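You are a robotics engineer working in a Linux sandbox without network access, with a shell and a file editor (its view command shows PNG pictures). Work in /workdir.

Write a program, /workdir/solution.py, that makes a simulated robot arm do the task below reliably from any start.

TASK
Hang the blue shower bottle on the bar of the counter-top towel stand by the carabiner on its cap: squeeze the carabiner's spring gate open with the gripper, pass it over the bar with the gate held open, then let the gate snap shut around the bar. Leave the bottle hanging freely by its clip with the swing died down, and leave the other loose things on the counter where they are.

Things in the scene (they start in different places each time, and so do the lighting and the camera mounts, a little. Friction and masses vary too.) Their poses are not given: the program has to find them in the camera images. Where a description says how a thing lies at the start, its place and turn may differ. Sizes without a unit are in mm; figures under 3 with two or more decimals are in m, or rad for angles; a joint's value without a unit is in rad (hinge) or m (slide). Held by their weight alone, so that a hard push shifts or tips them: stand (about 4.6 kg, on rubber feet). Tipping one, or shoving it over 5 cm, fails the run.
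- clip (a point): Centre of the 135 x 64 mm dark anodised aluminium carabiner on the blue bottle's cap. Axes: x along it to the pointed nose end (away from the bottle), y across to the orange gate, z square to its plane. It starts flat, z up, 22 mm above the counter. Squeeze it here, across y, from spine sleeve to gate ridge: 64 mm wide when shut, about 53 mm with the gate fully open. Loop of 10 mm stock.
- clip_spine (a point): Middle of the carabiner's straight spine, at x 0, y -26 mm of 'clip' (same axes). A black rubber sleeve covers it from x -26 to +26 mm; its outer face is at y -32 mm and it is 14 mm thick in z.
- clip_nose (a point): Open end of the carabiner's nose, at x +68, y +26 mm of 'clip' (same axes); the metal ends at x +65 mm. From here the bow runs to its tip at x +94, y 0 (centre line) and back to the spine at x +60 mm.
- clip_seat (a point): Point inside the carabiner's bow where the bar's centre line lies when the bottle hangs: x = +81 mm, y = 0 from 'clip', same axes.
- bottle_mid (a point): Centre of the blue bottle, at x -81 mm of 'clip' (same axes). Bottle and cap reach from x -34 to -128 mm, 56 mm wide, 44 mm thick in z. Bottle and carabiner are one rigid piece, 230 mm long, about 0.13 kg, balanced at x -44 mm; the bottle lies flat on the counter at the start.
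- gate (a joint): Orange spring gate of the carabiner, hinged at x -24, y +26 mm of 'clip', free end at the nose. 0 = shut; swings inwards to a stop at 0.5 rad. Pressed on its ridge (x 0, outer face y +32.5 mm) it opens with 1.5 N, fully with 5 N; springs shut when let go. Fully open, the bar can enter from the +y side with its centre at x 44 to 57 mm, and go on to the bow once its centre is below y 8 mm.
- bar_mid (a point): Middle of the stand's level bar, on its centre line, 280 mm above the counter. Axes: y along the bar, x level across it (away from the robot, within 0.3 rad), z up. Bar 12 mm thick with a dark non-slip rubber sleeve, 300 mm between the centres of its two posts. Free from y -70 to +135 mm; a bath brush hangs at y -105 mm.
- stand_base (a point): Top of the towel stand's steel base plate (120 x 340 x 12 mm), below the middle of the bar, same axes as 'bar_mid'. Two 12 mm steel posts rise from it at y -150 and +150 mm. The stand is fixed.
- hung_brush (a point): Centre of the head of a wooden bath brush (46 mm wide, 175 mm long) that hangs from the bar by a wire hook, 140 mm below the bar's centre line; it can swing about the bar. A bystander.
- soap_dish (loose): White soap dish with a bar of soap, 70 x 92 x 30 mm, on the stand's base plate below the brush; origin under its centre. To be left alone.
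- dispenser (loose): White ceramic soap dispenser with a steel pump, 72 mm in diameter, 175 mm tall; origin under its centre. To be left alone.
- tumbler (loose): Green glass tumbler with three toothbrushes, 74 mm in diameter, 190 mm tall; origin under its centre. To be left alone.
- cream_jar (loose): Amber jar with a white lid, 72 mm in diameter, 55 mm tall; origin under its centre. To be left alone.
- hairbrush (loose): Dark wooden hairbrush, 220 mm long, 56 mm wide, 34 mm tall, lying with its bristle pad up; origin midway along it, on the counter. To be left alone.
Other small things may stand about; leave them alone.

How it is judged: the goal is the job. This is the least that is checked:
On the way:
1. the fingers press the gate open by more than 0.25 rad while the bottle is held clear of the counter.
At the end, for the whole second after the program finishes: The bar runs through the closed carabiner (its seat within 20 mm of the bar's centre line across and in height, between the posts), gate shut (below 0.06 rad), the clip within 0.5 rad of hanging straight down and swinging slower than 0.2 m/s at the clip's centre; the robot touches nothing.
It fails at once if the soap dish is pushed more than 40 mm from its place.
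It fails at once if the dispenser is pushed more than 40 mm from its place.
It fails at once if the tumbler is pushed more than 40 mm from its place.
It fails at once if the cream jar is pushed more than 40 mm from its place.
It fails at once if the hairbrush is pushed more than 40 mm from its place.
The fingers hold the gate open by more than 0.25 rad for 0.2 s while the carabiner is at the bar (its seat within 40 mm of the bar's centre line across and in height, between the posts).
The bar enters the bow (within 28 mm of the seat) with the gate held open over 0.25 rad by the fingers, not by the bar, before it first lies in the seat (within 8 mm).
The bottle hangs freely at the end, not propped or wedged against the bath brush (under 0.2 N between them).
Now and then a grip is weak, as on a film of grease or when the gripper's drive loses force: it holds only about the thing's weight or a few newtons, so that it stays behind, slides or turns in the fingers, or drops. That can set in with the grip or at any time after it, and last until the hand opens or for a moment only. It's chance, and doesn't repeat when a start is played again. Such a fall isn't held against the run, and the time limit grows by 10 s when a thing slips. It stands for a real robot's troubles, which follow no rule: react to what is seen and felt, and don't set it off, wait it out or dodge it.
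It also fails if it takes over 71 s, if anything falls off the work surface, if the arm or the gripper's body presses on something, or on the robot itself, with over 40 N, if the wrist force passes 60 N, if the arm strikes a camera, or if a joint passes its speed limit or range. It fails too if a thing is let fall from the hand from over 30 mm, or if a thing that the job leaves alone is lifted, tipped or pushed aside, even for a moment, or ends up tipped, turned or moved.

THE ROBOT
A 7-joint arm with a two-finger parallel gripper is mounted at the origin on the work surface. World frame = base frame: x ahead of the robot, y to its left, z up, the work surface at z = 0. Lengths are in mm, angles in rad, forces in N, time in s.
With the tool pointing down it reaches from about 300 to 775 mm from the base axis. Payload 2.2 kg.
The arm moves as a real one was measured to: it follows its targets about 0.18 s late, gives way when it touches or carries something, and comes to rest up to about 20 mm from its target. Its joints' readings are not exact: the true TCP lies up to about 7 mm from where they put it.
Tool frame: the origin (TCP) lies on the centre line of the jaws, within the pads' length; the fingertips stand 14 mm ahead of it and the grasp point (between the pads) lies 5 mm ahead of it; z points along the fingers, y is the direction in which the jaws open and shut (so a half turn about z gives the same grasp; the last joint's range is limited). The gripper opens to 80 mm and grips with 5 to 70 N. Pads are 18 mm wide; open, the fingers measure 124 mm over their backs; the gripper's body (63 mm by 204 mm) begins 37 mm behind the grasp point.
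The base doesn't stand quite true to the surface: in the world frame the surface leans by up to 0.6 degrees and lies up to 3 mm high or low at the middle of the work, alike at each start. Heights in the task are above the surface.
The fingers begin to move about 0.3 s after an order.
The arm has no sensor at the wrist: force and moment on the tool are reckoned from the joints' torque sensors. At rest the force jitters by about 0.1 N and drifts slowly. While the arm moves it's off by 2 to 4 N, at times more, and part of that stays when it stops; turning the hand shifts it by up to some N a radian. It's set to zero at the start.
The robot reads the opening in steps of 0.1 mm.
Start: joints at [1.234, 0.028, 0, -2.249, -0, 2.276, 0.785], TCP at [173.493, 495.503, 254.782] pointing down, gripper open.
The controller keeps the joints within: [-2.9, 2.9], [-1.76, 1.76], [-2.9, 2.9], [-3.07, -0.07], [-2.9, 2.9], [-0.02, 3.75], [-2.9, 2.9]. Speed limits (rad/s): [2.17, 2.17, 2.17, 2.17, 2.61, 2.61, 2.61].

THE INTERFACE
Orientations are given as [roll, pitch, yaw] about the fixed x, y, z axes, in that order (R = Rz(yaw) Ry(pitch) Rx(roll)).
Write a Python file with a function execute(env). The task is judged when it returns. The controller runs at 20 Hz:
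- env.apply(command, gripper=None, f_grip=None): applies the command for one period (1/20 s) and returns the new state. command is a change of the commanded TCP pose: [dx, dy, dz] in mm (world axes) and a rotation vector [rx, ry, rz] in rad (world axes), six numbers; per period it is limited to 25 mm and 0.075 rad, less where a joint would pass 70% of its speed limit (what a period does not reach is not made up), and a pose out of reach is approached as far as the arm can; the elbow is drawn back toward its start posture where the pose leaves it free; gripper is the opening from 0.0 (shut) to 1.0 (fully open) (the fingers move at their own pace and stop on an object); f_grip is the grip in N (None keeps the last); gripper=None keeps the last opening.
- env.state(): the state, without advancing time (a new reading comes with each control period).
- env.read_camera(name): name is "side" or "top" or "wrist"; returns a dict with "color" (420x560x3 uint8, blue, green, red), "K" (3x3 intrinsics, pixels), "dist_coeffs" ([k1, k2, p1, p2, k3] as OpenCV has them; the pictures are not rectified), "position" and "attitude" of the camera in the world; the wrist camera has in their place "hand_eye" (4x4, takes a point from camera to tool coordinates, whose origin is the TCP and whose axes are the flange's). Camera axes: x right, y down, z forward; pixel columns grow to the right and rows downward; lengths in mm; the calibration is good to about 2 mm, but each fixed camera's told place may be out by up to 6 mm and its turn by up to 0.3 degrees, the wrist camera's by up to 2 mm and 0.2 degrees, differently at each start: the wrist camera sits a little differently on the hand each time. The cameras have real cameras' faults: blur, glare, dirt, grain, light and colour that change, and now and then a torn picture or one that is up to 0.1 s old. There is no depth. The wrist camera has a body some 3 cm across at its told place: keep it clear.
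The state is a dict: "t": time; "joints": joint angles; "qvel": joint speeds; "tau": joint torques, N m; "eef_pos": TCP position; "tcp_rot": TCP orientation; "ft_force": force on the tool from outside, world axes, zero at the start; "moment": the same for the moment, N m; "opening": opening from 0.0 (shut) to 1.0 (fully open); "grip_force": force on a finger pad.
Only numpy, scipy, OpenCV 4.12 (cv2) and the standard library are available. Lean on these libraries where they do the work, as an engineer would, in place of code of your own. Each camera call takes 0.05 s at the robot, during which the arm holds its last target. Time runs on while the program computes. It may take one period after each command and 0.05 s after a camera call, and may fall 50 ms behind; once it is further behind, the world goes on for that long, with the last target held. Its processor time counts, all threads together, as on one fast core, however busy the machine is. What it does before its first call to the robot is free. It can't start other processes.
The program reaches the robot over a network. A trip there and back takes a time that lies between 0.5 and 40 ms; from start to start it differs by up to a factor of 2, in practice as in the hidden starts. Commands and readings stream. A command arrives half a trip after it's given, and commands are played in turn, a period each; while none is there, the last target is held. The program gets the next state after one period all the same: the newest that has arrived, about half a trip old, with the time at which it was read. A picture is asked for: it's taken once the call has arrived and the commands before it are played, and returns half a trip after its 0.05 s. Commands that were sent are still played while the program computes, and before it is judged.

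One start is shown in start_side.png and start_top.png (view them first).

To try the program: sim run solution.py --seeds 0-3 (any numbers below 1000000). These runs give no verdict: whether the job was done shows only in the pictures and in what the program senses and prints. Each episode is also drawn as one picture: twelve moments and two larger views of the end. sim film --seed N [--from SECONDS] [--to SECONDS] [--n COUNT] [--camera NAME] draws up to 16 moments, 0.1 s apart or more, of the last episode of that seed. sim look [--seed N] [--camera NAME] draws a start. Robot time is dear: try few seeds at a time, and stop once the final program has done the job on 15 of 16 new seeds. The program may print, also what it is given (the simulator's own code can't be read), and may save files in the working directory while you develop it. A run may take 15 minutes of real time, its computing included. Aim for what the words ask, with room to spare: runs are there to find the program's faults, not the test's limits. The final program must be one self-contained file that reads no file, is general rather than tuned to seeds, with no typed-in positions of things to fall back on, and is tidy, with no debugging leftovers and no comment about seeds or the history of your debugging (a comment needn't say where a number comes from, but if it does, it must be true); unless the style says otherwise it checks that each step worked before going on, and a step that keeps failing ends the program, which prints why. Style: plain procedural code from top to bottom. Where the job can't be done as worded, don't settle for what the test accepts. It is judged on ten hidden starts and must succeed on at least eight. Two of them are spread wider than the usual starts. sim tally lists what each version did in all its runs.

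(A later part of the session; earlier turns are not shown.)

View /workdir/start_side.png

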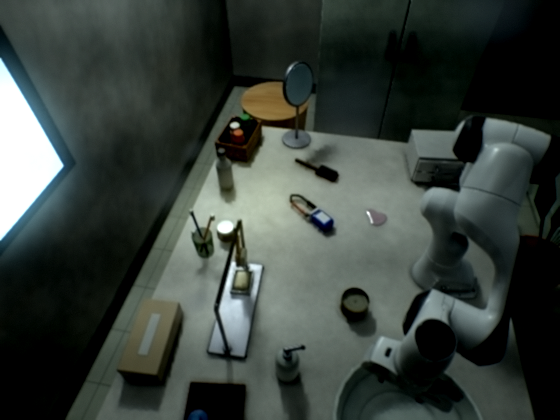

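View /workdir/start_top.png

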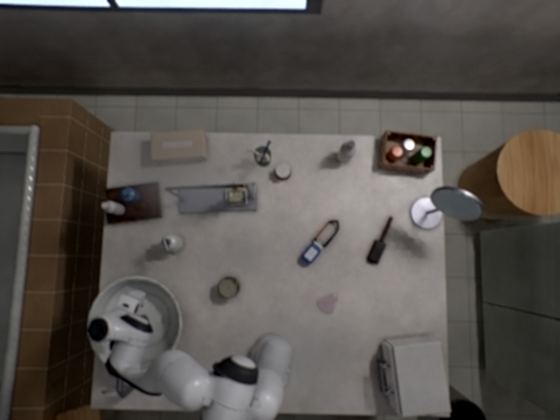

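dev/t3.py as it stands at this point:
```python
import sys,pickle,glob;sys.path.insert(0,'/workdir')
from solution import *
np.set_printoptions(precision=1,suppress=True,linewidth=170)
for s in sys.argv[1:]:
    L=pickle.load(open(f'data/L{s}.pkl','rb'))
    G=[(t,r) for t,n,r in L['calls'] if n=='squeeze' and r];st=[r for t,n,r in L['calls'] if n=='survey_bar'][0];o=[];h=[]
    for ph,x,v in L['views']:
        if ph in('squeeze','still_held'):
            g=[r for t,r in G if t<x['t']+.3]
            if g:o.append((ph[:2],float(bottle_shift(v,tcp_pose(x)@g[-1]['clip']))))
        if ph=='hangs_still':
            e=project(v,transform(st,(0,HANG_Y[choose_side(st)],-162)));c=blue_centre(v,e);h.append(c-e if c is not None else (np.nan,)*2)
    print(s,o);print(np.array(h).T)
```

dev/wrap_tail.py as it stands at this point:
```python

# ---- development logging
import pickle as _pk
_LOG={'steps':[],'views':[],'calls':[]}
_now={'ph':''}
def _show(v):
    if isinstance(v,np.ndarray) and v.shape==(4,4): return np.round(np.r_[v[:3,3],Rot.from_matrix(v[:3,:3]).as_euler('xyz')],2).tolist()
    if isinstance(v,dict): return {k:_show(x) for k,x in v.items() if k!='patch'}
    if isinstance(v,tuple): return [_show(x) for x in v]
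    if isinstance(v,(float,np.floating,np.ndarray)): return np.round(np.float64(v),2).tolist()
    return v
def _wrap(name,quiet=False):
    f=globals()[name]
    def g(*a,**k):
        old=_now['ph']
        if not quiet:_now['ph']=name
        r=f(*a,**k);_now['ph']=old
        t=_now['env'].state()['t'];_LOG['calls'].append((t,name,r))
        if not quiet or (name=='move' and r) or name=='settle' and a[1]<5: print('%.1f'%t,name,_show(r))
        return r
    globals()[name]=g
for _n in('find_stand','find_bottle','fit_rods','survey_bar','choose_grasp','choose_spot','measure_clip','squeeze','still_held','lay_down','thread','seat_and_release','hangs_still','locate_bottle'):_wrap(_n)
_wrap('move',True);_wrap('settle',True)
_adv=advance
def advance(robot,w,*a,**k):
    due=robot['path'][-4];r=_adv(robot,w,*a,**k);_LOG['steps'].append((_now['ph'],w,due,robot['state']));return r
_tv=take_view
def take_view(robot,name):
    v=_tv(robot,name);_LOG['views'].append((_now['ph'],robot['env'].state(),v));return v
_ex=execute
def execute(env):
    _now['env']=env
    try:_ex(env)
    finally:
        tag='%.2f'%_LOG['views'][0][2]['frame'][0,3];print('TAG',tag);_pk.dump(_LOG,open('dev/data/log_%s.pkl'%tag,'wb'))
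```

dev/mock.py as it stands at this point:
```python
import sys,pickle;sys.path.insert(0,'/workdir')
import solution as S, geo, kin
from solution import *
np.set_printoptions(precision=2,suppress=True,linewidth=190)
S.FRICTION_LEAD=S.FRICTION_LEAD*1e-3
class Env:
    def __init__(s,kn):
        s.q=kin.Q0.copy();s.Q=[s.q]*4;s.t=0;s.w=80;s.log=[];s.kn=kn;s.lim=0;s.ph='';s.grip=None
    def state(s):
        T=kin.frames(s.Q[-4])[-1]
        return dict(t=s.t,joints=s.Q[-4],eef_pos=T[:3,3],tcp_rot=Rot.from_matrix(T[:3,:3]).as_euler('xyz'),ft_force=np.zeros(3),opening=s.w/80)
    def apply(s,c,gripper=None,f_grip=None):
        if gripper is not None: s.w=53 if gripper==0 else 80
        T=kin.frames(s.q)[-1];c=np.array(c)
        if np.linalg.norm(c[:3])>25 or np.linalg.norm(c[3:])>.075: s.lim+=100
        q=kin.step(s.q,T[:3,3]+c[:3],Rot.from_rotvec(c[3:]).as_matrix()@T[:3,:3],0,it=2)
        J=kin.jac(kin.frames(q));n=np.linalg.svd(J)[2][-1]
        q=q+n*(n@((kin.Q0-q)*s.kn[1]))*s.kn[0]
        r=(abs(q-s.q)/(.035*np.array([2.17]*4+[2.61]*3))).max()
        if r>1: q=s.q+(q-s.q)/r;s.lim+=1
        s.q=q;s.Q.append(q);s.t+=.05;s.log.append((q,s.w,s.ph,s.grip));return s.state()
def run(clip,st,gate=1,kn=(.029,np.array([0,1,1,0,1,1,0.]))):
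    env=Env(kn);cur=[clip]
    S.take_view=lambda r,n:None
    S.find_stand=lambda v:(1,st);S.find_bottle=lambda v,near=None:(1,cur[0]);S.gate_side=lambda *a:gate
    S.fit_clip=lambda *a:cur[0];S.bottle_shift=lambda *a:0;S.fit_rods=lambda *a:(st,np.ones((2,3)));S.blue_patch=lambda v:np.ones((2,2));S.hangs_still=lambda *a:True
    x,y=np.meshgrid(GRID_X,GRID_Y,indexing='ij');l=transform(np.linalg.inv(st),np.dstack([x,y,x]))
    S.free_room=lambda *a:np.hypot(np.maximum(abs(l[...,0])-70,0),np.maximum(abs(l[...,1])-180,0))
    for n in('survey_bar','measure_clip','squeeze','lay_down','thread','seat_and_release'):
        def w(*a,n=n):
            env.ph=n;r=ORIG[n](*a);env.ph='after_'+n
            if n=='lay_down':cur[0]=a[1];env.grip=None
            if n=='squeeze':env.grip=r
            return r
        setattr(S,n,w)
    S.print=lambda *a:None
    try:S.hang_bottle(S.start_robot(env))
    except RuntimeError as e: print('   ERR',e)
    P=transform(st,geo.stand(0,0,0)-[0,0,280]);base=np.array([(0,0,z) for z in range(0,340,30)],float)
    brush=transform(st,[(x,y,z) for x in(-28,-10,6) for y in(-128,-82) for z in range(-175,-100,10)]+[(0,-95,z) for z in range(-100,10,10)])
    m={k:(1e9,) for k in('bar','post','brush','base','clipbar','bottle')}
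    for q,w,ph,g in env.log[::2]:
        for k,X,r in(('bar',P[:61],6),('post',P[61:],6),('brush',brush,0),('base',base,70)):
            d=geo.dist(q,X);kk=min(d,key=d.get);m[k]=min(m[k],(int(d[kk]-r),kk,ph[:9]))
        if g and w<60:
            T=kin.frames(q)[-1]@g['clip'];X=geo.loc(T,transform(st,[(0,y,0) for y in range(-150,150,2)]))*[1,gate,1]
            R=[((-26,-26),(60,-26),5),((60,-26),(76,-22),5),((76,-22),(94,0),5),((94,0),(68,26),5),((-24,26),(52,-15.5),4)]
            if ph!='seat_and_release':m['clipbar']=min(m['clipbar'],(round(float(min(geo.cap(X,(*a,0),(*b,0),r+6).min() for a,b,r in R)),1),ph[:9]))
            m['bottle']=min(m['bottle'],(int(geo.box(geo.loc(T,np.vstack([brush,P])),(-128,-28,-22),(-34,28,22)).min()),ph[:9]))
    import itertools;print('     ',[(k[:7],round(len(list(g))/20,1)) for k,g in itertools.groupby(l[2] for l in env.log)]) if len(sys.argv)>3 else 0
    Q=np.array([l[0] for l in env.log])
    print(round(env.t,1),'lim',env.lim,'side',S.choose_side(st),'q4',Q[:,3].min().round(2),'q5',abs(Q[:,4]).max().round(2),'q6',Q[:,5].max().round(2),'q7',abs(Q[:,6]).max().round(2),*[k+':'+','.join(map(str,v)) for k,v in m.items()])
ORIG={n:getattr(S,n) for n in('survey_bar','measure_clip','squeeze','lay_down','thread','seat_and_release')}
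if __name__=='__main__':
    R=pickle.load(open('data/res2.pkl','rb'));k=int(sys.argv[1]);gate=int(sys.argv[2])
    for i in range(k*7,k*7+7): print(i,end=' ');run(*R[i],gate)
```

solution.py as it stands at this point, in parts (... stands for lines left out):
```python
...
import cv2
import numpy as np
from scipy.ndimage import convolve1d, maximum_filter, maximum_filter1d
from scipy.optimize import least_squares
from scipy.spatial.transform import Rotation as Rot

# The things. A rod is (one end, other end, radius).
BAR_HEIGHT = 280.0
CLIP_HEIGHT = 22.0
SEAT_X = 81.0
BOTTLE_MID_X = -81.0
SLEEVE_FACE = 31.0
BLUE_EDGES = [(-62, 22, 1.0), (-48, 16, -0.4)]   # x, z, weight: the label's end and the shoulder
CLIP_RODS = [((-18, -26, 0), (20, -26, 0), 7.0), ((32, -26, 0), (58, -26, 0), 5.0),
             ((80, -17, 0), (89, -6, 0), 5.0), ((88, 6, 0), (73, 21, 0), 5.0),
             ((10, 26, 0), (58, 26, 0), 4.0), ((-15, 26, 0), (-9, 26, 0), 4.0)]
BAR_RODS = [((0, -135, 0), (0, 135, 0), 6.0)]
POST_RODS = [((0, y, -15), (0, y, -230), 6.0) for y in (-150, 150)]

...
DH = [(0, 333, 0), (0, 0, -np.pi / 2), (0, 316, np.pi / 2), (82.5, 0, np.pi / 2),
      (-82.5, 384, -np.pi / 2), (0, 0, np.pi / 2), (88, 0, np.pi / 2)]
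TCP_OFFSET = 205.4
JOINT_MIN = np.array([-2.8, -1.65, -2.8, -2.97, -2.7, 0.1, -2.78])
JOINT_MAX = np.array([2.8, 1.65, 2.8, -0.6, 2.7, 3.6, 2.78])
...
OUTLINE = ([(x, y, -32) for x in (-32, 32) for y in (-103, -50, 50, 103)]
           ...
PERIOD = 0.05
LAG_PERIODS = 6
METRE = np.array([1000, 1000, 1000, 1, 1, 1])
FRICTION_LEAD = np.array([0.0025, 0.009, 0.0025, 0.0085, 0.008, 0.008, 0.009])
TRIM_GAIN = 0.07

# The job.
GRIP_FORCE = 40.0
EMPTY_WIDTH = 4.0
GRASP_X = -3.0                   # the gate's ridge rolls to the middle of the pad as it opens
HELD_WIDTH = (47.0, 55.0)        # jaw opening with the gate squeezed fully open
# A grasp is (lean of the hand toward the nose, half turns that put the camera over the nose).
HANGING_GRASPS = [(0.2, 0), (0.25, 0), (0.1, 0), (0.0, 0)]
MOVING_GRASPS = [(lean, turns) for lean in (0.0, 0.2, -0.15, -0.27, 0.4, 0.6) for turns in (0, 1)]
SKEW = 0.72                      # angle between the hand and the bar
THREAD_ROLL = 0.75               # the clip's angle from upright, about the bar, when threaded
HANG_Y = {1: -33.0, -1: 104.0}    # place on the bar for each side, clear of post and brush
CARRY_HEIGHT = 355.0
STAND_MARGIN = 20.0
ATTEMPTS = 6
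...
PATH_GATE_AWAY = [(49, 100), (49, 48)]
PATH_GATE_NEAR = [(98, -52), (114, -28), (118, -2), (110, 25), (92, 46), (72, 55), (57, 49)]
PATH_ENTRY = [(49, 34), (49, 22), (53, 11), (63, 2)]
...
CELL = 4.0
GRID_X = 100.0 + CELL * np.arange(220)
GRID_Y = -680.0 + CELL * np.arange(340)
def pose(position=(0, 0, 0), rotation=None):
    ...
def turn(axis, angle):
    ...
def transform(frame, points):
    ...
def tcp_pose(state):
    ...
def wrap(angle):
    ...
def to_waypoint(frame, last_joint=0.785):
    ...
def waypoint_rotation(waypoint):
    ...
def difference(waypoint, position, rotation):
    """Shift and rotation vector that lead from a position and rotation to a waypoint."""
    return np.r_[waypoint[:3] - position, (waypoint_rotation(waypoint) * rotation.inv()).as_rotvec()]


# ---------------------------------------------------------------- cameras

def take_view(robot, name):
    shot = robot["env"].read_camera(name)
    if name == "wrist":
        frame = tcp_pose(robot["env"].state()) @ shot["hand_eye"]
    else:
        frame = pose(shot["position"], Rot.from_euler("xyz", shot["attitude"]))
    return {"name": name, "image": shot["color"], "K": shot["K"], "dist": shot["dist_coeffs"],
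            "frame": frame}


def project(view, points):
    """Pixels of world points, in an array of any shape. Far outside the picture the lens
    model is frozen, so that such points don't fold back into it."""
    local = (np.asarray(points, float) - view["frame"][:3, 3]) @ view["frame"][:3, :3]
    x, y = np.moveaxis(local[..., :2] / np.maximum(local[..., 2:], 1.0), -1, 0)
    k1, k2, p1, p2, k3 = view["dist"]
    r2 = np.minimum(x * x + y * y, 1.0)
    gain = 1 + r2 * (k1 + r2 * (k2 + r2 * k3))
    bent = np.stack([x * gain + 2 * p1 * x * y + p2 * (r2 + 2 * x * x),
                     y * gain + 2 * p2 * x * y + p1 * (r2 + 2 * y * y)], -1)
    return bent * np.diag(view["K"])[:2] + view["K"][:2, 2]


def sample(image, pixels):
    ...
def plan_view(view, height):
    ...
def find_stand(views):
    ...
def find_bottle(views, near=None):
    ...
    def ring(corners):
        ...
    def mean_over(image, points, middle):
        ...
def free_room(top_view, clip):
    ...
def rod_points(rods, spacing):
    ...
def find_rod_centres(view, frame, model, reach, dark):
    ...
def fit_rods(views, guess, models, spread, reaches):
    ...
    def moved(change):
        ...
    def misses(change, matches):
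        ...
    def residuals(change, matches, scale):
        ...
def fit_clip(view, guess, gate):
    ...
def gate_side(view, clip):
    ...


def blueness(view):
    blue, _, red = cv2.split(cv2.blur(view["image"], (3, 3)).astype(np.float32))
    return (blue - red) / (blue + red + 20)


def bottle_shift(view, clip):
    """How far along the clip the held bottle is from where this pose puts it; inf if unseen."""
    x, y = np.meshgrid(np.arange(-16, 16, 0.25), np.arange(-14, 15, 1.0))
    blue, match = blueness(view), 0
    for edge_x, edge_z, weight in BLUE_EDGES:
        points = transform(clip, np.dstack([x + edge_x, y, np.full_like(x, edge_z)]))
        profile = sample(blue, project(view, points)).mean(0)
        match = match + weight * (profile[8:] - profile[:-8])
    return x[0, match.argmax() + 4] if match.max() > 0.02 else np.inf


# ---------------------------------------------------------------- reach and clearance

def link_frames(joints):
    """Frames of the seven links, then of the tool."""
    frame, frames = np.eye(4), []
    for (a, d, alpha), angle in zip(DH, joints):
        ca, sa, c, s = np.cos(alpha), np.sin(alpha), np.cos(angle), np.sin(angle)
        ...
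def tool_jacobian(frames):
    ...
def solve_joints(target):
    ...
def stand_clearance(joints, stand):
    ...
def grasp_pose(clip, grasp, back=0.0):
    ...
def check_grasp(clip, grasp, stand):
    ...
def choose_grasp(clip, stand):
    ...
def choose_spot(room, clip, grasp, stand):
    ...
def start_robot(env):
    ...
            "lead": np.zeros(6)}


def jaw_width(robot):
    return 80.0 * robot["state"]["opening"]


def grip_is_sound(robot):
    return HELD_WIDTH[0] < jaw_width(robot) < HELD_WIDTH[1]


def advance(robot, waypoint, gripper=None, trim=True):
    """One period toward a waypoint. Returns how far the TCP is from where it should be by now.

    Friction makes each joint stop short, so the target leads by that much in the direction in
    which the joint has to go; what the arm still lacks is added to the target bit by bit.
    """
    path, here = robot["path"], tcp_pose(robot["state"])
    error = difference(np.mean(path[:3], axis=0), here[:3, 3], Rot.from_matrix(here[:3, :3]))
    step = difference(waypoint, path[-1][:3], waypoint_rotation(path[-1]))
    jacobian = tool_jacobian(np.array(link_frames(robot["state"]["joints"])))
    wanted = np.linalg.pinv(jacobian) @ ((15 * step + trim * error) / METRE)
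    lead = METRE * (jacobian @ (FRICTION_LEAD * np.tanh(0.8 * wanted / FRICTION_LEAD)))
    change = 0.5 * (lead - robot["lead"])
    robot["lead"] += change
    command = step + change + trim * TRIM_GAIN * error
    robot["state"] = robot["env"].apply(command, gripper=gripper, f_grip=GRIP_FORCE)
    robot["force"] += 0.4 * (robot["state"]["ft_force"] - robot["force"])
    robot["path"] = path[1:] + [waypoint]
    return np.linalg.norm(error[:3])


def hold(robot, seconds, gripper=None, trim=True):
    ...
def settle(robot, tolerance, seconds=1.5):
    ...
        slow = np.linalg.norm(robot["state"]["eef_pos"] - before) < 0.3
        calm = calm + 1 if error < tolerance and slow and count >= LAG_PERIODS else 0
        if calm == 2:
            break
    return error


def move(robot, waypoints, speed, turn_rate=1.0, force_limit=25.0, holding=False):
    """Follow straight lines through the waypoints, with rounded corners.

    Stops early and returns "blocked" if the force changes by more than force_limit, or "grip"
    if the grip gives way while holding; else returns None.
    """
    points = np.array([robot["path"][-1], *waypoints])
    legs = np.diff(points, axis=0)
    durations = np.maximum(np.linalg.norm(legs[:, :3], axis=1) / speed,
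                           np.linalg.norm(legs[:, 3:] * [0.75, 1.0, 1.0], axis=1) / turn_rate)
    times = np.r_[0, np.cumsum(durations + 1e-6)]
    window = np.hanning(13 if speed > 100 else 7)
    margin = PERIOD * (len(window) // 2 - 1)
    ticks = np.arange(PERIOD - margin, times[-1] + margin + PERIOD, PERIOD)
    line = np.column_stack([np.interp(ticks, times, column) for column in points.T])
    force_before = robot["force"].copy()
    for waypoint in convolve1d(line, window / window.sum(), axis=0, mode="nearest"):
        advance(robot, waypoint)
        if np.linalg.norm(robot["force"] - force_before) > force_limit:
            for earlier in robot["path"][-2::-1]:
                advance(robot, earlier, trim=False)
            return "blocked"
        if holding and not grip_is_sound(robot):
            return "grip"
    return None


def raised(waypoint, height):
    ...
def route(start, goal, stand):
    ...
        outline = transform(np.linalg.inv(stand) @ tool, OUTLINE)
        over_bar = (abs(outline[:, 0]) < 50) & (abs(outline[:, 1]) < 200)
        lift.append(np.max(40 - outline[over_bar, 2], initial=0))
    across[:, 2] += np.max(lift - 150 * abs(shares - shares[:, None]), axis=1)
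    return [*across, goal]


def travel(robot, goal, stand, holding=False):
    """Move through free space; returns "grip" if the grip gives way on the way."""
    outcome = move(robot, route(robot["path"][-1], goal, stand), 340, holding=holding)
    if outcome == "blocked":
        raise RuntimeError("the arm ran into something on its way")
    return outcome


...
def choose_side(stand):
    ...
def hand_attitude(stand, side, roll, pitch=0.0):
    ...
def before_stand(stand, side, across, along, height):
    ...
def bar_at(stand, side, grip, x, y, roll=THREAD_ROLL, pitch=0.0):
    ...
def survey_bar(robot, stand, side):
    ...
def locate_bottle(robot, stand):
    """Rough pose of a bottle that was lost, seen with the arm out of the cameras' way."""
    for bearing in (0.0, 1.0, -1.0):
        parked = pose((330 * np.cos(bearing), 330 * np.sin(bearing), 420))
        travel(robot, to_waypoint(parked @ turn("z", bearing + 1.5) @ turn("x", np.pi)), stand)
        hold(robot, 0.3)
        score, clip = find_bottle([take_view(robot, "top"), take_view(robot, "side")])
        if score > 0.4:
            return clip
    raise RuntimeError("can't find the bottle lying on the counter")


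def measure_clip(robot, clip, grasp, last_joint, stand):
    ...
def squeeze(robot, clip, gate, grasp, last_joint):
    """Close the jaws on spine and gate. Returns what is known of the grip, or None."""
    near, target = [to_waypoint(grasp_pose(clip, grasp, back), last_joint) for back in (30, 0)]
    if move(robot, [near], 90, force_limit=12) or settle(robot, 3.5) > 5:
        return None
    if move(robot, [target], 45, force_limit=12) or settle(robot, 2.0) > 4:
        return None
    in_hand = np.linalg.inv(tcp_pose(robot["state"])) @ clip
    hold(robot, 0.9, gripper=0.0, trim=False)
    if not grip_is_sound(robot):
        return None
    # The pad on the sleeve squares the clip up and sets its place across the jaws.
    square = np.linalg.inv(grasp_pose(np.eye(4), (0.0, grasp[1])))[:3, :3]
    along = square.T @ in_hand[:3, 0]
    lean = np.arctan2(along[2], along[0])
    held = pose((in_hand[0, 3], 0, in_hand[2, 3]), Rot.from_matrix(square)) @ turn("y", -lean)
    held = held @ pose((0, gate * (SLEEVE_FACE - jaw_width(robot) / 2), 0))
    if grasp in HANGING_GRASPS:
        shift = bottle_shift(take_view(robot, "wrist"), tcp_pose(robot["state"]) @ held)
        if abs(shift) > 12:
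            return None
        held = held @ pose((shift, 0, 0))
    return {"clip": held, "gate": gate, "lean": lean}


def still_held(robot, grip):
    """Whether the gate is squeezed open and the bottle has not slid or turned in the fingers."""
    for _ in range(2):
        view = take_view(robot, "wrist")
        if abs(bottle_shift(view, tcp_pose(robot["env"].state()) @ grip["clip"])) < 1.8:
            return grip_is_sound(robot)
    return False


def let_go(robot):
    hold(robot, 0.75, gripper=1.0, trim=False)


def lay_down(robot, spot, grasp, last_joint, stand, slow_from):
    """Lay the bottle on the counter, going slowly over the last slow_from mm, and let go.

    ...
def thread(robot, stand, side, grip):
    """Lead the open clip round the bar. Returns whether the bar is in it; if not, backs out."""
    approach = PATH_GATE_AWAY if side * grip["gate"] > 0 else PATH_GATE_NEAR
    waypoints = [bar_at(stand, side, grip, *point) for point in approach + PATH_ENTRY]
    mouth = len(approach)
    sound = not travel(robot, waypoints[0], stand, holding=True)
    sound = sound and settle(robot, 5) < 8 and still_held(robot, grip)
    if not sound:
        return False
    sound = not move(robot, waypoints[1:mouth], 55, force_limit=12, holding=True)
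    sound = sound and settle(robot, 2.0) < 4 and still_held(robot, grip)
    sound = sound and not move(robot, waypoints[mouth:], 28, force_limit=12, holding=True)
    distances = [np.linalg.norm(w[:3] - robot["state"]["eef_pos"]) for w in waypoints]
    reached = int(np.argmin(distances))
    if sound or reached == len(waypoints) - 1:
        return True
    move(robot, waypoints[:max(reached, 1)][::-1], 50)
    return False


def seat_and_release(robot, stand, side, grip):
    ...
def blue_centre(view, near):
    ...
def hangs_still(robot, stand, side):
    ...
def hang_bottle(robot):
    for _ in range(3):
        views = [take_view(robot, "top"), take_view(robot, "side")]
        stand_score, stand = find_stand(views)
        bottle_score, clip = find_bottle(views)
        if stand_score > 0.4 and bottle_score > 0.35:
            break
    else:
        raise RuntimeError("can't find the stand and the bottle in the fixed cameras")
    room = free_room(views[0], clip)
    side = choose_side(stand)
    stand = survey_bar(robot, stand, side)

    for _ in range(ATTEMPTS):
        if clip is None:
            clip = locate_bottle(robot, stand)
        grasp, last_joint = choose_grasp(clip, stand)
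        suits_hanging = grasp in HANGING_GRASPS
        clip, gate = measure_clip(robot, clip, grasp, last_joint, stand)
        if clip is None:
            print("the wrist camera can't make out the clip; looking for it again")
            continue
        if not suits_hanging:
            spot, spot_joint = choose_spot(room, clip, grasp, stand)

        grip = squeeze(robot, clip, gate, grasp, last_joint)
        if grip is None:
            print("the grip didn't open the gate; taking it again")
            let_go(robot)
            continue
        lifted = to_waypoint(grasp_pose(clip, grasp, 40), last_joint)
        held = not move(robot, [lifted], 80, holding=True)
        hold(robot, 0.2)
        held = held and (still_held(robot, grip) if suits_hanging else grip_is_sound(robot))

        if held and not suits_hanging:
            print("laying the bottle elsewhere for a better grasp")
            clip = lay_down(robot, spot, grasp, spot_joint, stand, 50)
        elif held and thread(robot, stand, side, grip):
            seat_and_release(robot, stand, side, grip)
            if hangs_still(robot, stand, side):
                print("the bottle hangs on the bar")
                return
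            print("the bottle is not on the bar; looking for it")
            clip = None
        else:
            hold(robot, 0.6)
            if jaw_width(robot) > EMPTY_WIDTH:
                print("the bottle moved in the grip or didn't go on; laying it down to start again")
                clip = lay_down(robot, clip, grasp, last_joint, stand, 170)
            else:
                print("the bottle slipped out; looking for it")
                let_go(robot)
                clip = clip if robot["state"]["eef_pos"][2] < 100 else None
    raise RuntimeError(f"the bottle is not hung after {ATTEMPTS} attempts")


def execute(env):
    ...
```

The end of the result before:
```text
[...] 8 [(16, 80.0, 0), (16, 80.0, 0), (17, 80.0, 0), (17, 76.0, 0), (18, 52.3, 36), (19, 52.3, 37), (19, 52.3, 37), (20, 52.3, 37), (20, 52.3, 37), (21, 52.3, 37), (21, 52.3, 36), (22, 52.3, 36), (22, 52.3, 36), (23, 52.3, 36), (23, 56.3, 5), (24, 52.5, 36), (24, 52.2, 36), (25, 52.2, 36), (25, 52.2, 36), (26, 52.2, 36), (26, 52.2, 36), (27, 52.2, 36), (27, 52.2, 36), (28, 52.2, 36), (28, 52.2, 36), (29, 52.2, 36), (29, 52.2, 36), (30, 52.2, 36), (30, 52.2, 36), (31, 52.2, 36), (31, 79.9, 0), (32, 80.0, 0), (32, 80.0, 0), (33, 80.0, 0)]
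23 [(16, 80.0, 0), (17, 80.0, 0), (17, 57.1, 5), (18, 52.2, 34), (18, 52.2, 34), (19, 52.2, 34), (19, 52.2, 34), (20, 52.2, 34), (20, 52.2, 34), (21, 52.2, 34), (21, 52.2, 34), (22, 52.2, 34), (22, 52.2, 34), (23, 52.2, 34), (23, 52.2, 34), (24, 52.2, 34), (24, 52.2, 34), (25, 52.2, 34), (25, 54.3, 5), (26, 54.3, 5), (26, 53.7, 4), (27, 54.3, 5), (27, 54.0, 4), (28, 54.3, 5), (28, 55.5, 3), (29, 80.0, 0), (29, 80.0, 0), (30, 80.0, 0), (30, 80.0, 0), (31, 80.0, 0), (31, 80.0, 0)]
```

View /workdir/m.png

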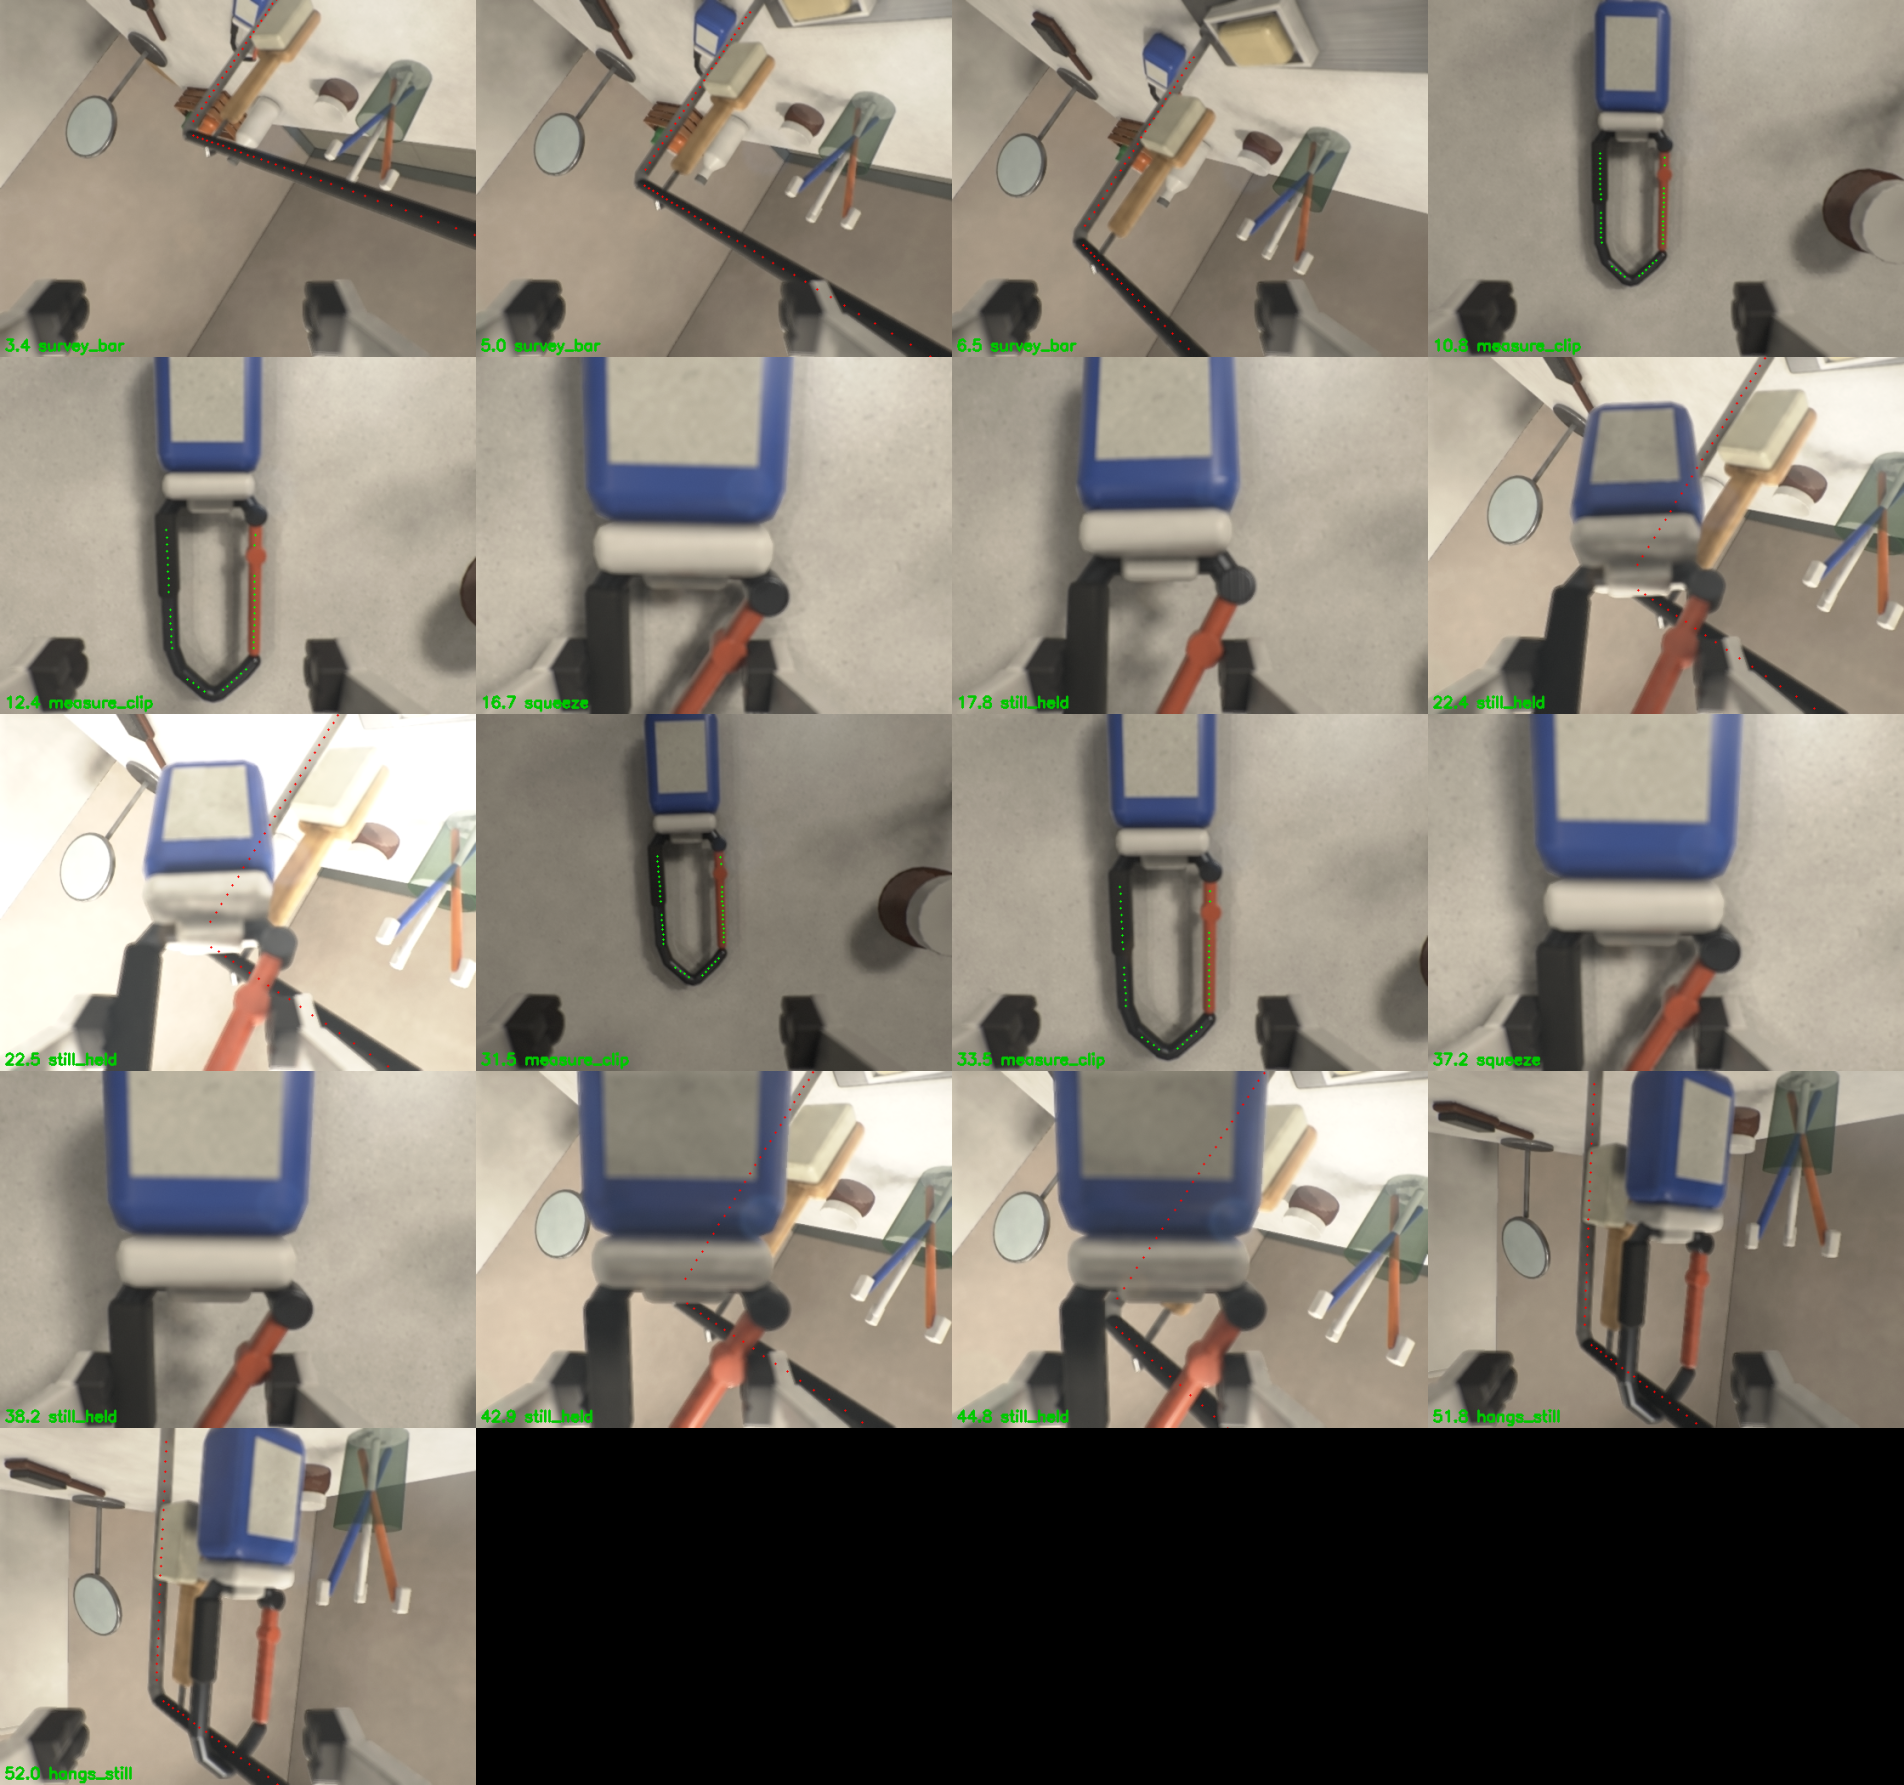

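```bash
cd /workdir; python3 - <<'E'
s=open('solution.py').read()
def rep(a,b):
    global s
    assert a in s,a
    s=s.replace(a,b)
def between(a,b,new):
    global s
    i=s.index(a);j=s.index(b,i);s=s[:i]+new+s[j:]
between("def bottle_shift","# ---------------------------------------------------------------- reach",'''def edge_shifts(view, in_hand):
    """How far the held bottle's end and two sides are from where its pose in the hand puts them.

    Each is found by the label's edge, backed by the edge of the blue beyond it; inf if unseen.
    """
    clip = view["tool"] @ in_hand
    blue = blueness(view)
    offsets = np.arange(-14, 14, 0.25)
    shifts = []
    for label_edge, blue_edge, outward, half_length in BOTTLE_EDGES:
        along = np.linspace(-half_length, half_length, 21)[:, None] * np.cross(outward, (0, 0, 1))
        grid = along[:, None] + offsets[:, None] * outward
        match = 0
        for middle, weight in ((label_edge, 1.0), (blue_edge, -0.4)):
            profile = sample(blue, project(view, transform(clip, grid + middle))).mean(0)
            match = match + weight * (profile[8:] - profile[:-8])
        shifts.append(offsets[match.argmax() + 4] if match.max() > 0.02 else np.inf)
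    return np.array(shifts)


''')
between("BLUE_EDGES","CLIP_RODS","""# The bottle's end and sides: (edge of the label, edge of the blue, outward direction, half length).
BOTTLE_EDGES = [((-62, 0, 22), (-48, 0, 16), (1, 0, 0), 14),
                ((-72, 18, 22), (-72, 28, 16), (0, 1, 0), 5),
                ((-72, -18, 22), (-72, -28, 16), (0, -1, 0), 5)]
""")
between("def take_view","def project",'''def take_view(robot, name):
    shot = robot["env"].read_camera(name)
    tool = tcp_pose(robot["env"].state())
    if name == "wrist":
        frame = tool @ shot["hand_eye"]
    else:
        frame = pose(shot["position"], Rot.from_euler("xyz", shot["attitude"]))
    return {"image": shot["color"], "K": shot["K"], "dist": shot["dist_coeffs"], "frame": frame,
            "tool": tool}


''')
between('''    if grasp in HANGING_GRASPS:
        shift''','def let_go','''    grip = {"clip": held, "gate": gate, "lean": lean, "edges": None}
    if grasp in HANGING_GRASPS:
        # The closing jaws also draw the clip along a little, by an amount that varies.
        view = take_view(robot, "wrist")
        shifts = edge_shifts(view, held)
        if abs(shifts).max() > 11:
            return None
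        grip["clip"] = held @ pose((shifts[0], 0, 0))
        grip["edges"] = edge_shifts(view, grip["clip"])
    return grip


''')
rep('''def advance(''','''def still_held(robot, grip):
    """Whether the gate is squeezed open and the bottle has not slid or turned in the fingers."""
    if grip["edges"] is None or not gate_is_squeezed(robot):
        return gate_is_squeezed(robot)
    for _ in range(2):
        if abs(edge_shifts(take_view(robot, "wrist"), grip["clip"]) - grip["edges"]).max() < 2.0:
            return True
    return False


def advance(''')
rep('''        if holding and not grip_is_sound(robot):
            return "grip"
''','''        if grip and not gate_is_squeezed(robot):
            hold(robot, 0.6)
            if not still_held(robot, grip):
                return "grip"
''')
s=s.replace("grip_is_sound","gate_is_squeezed").replace("holding=True","grip=grip").replace("holding=False","grip=None").replace("holding=holding","grip=grip")
rep("held = held and (still_held(robot, grip) if suits_hanging else gate_is_squeezed(robot))","held = held and still_held(robot, grip)")
rep("    if the grip gives way while holding; else","    if the given grip is lost; else")
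rep("(47.0, 55.0)","(47.0, 55.5)")
rep("            hold(robot, 0.6)\n            if jaw_width","            hold(robot, 0.3)\n            if jaw_width")
open('solution.py','w').write(s)
E
sed -i "s/v=_tv(robot,name);/v=_tv(robot,name);v['name']=name;/; s/if k!='patch'/if k!='edges'/" dev/wrap_tail.py
cd dev; sed -i "s/S.bottle_shift=lambda \*a:0/S.edge_shifts=lambda *a:np.zeros(3)/" mock.py; cat > t3.py <<'E'
import sys,pickle,glob;sys.path.insert(0,'/workdir')
from solution import *
for s in sys.argv[1:]:
    L=pickle.load(open(f'data/L{s}.pkl','rb'))
    G=[(t,r) for t,n,r in L['calls'] if n=='squeeze' and r];o=[]
    for ph,x,v in L['views']:
        if ph in('squeeze','still_held'):
            g=[r for t,r in G if t<x['t']+.3];v.setdefault('tool',tcp_pose(x))
            if g:o.append(ph[:2]+str(edge_shifts(v,g[-1]['clip']).tolist()))
    print(s,*o)
E
python3 t3.py 1 2 3 6 7 8 9 11 16 17 19 20 23 26
```

```text
1 sq[0.0, 0.5, -0.25] st[0.0, 0.25, -0.5] st[0.0, 0.25, -0.5] st[0.0, 0.25, -0.5]
2 sq[0.0, 2.75, -3.0] st[-1.75, -3.25, -6.25] st[4.0, -6.0, -12.25] st[4.0, -6.0, -12.25] sq[0.0, 2.0, -2.5] st[0.0, 2.0, -2.5] st[0.25, 2.0, -2.5] st[0.0, 2.0, -2.5]
3 sq[0.0, 1.5, -1.25] st[-0.25, 1.0, -1.5] st[2.75, -5.5, -12.0] st[2.75, -5.5, -12.0] sq[0.0, 1.0, -1.0] st[-0.25, 0.75, -1.25] st[0.0, 0.75, -1.0] st[0.0, 0.75, -1.25]
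6 sq[inf, -6.0, 9.25] st[inf, 5.5, -0.25] sq[-0.5, 1.0, -1.5] st[-0.5, 1.0, -1.75] st[-0.5, 0.75, -1.5] st[-0.5, 1.0, -1.5]
7 sq[-5.5, 0.5, -1.25] st[-5.75, 0.5, -1.5] st[-5.5, 0.25, -1.5] st[-5.5, 0.5, -1.25]
8 sq[0.0, -2.25, 1.25] st[0.0, -2.5, 1.25] sq[0.0, 1.75, 0.25] st[0.0, 1.75, 0.25] st[0.0, -1.0, 0.25] st[0.0, -1.0, 0.25]
9 sq[0.0, 0.5, 0.25] st[0.0, 0.5, 0.25] st[-0.25, 0.75, -0.25] st[0.0, 0.25, -0.25]
11 sq[inf, -1.25, -4.75] st[inf, 3.5, -5.75] sq[-4.5, -0.5, 0.25] st[-4.75, -0.5, 0.25] st[-4.5, -0.5, 0.25] st[-4.5, -0.5, 0.25]
16 sq[-0.5, 2.25, -0.25] st[-0.75, 2.25, -0.25] st[-0.5, -0.5, -0.25] st[-0.5, -0.5, -0.25]
17 sq[0.0, -0.25, 0.5] st[-0.25, -0.5, 0.25] st[0.0, -0.25, 0.75] st[0.0, -0.5, 0.5]
19 sq[0.0, 1.0, -1.0] st[0.0, 1.0, -1.25] st[0.25, 0.75, -1.0] st[0.0, 1.0, -1.0]
20 sq[0.0, 1.0, -1.0] st[0.0, 0.75, -1.0] st[0.25, 1.0, -0.75] st[0.25, 0.75, -1.0]
23 sq[0.0, 4.5, -2.75] st[-0.5, 4.25, -3.0] st[-0.25, 3.75, -3.25] st[-0.25, 4.0, -3.25]
26 sq[-0.75, 0.25, -0.75] st[-1.5, 0.0, -1.25] sq[0.0, 0.0, 0.0] st[0.0, 0.0, -0.25] st[0.0, -0.25, 0.25] st[0.0, -0.25, 0.0]
```

```bash
cd /workdir; sim film --seed 19 --from 36 --to 38.5 --n 1 --camera side; sim film --seed 19 --from 20.3 --to 38 --n 16 --camera side
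```

```text
picture: /workdir/pics/part_1_19.png
picture: /workdir/pics/part_2_19.png
```

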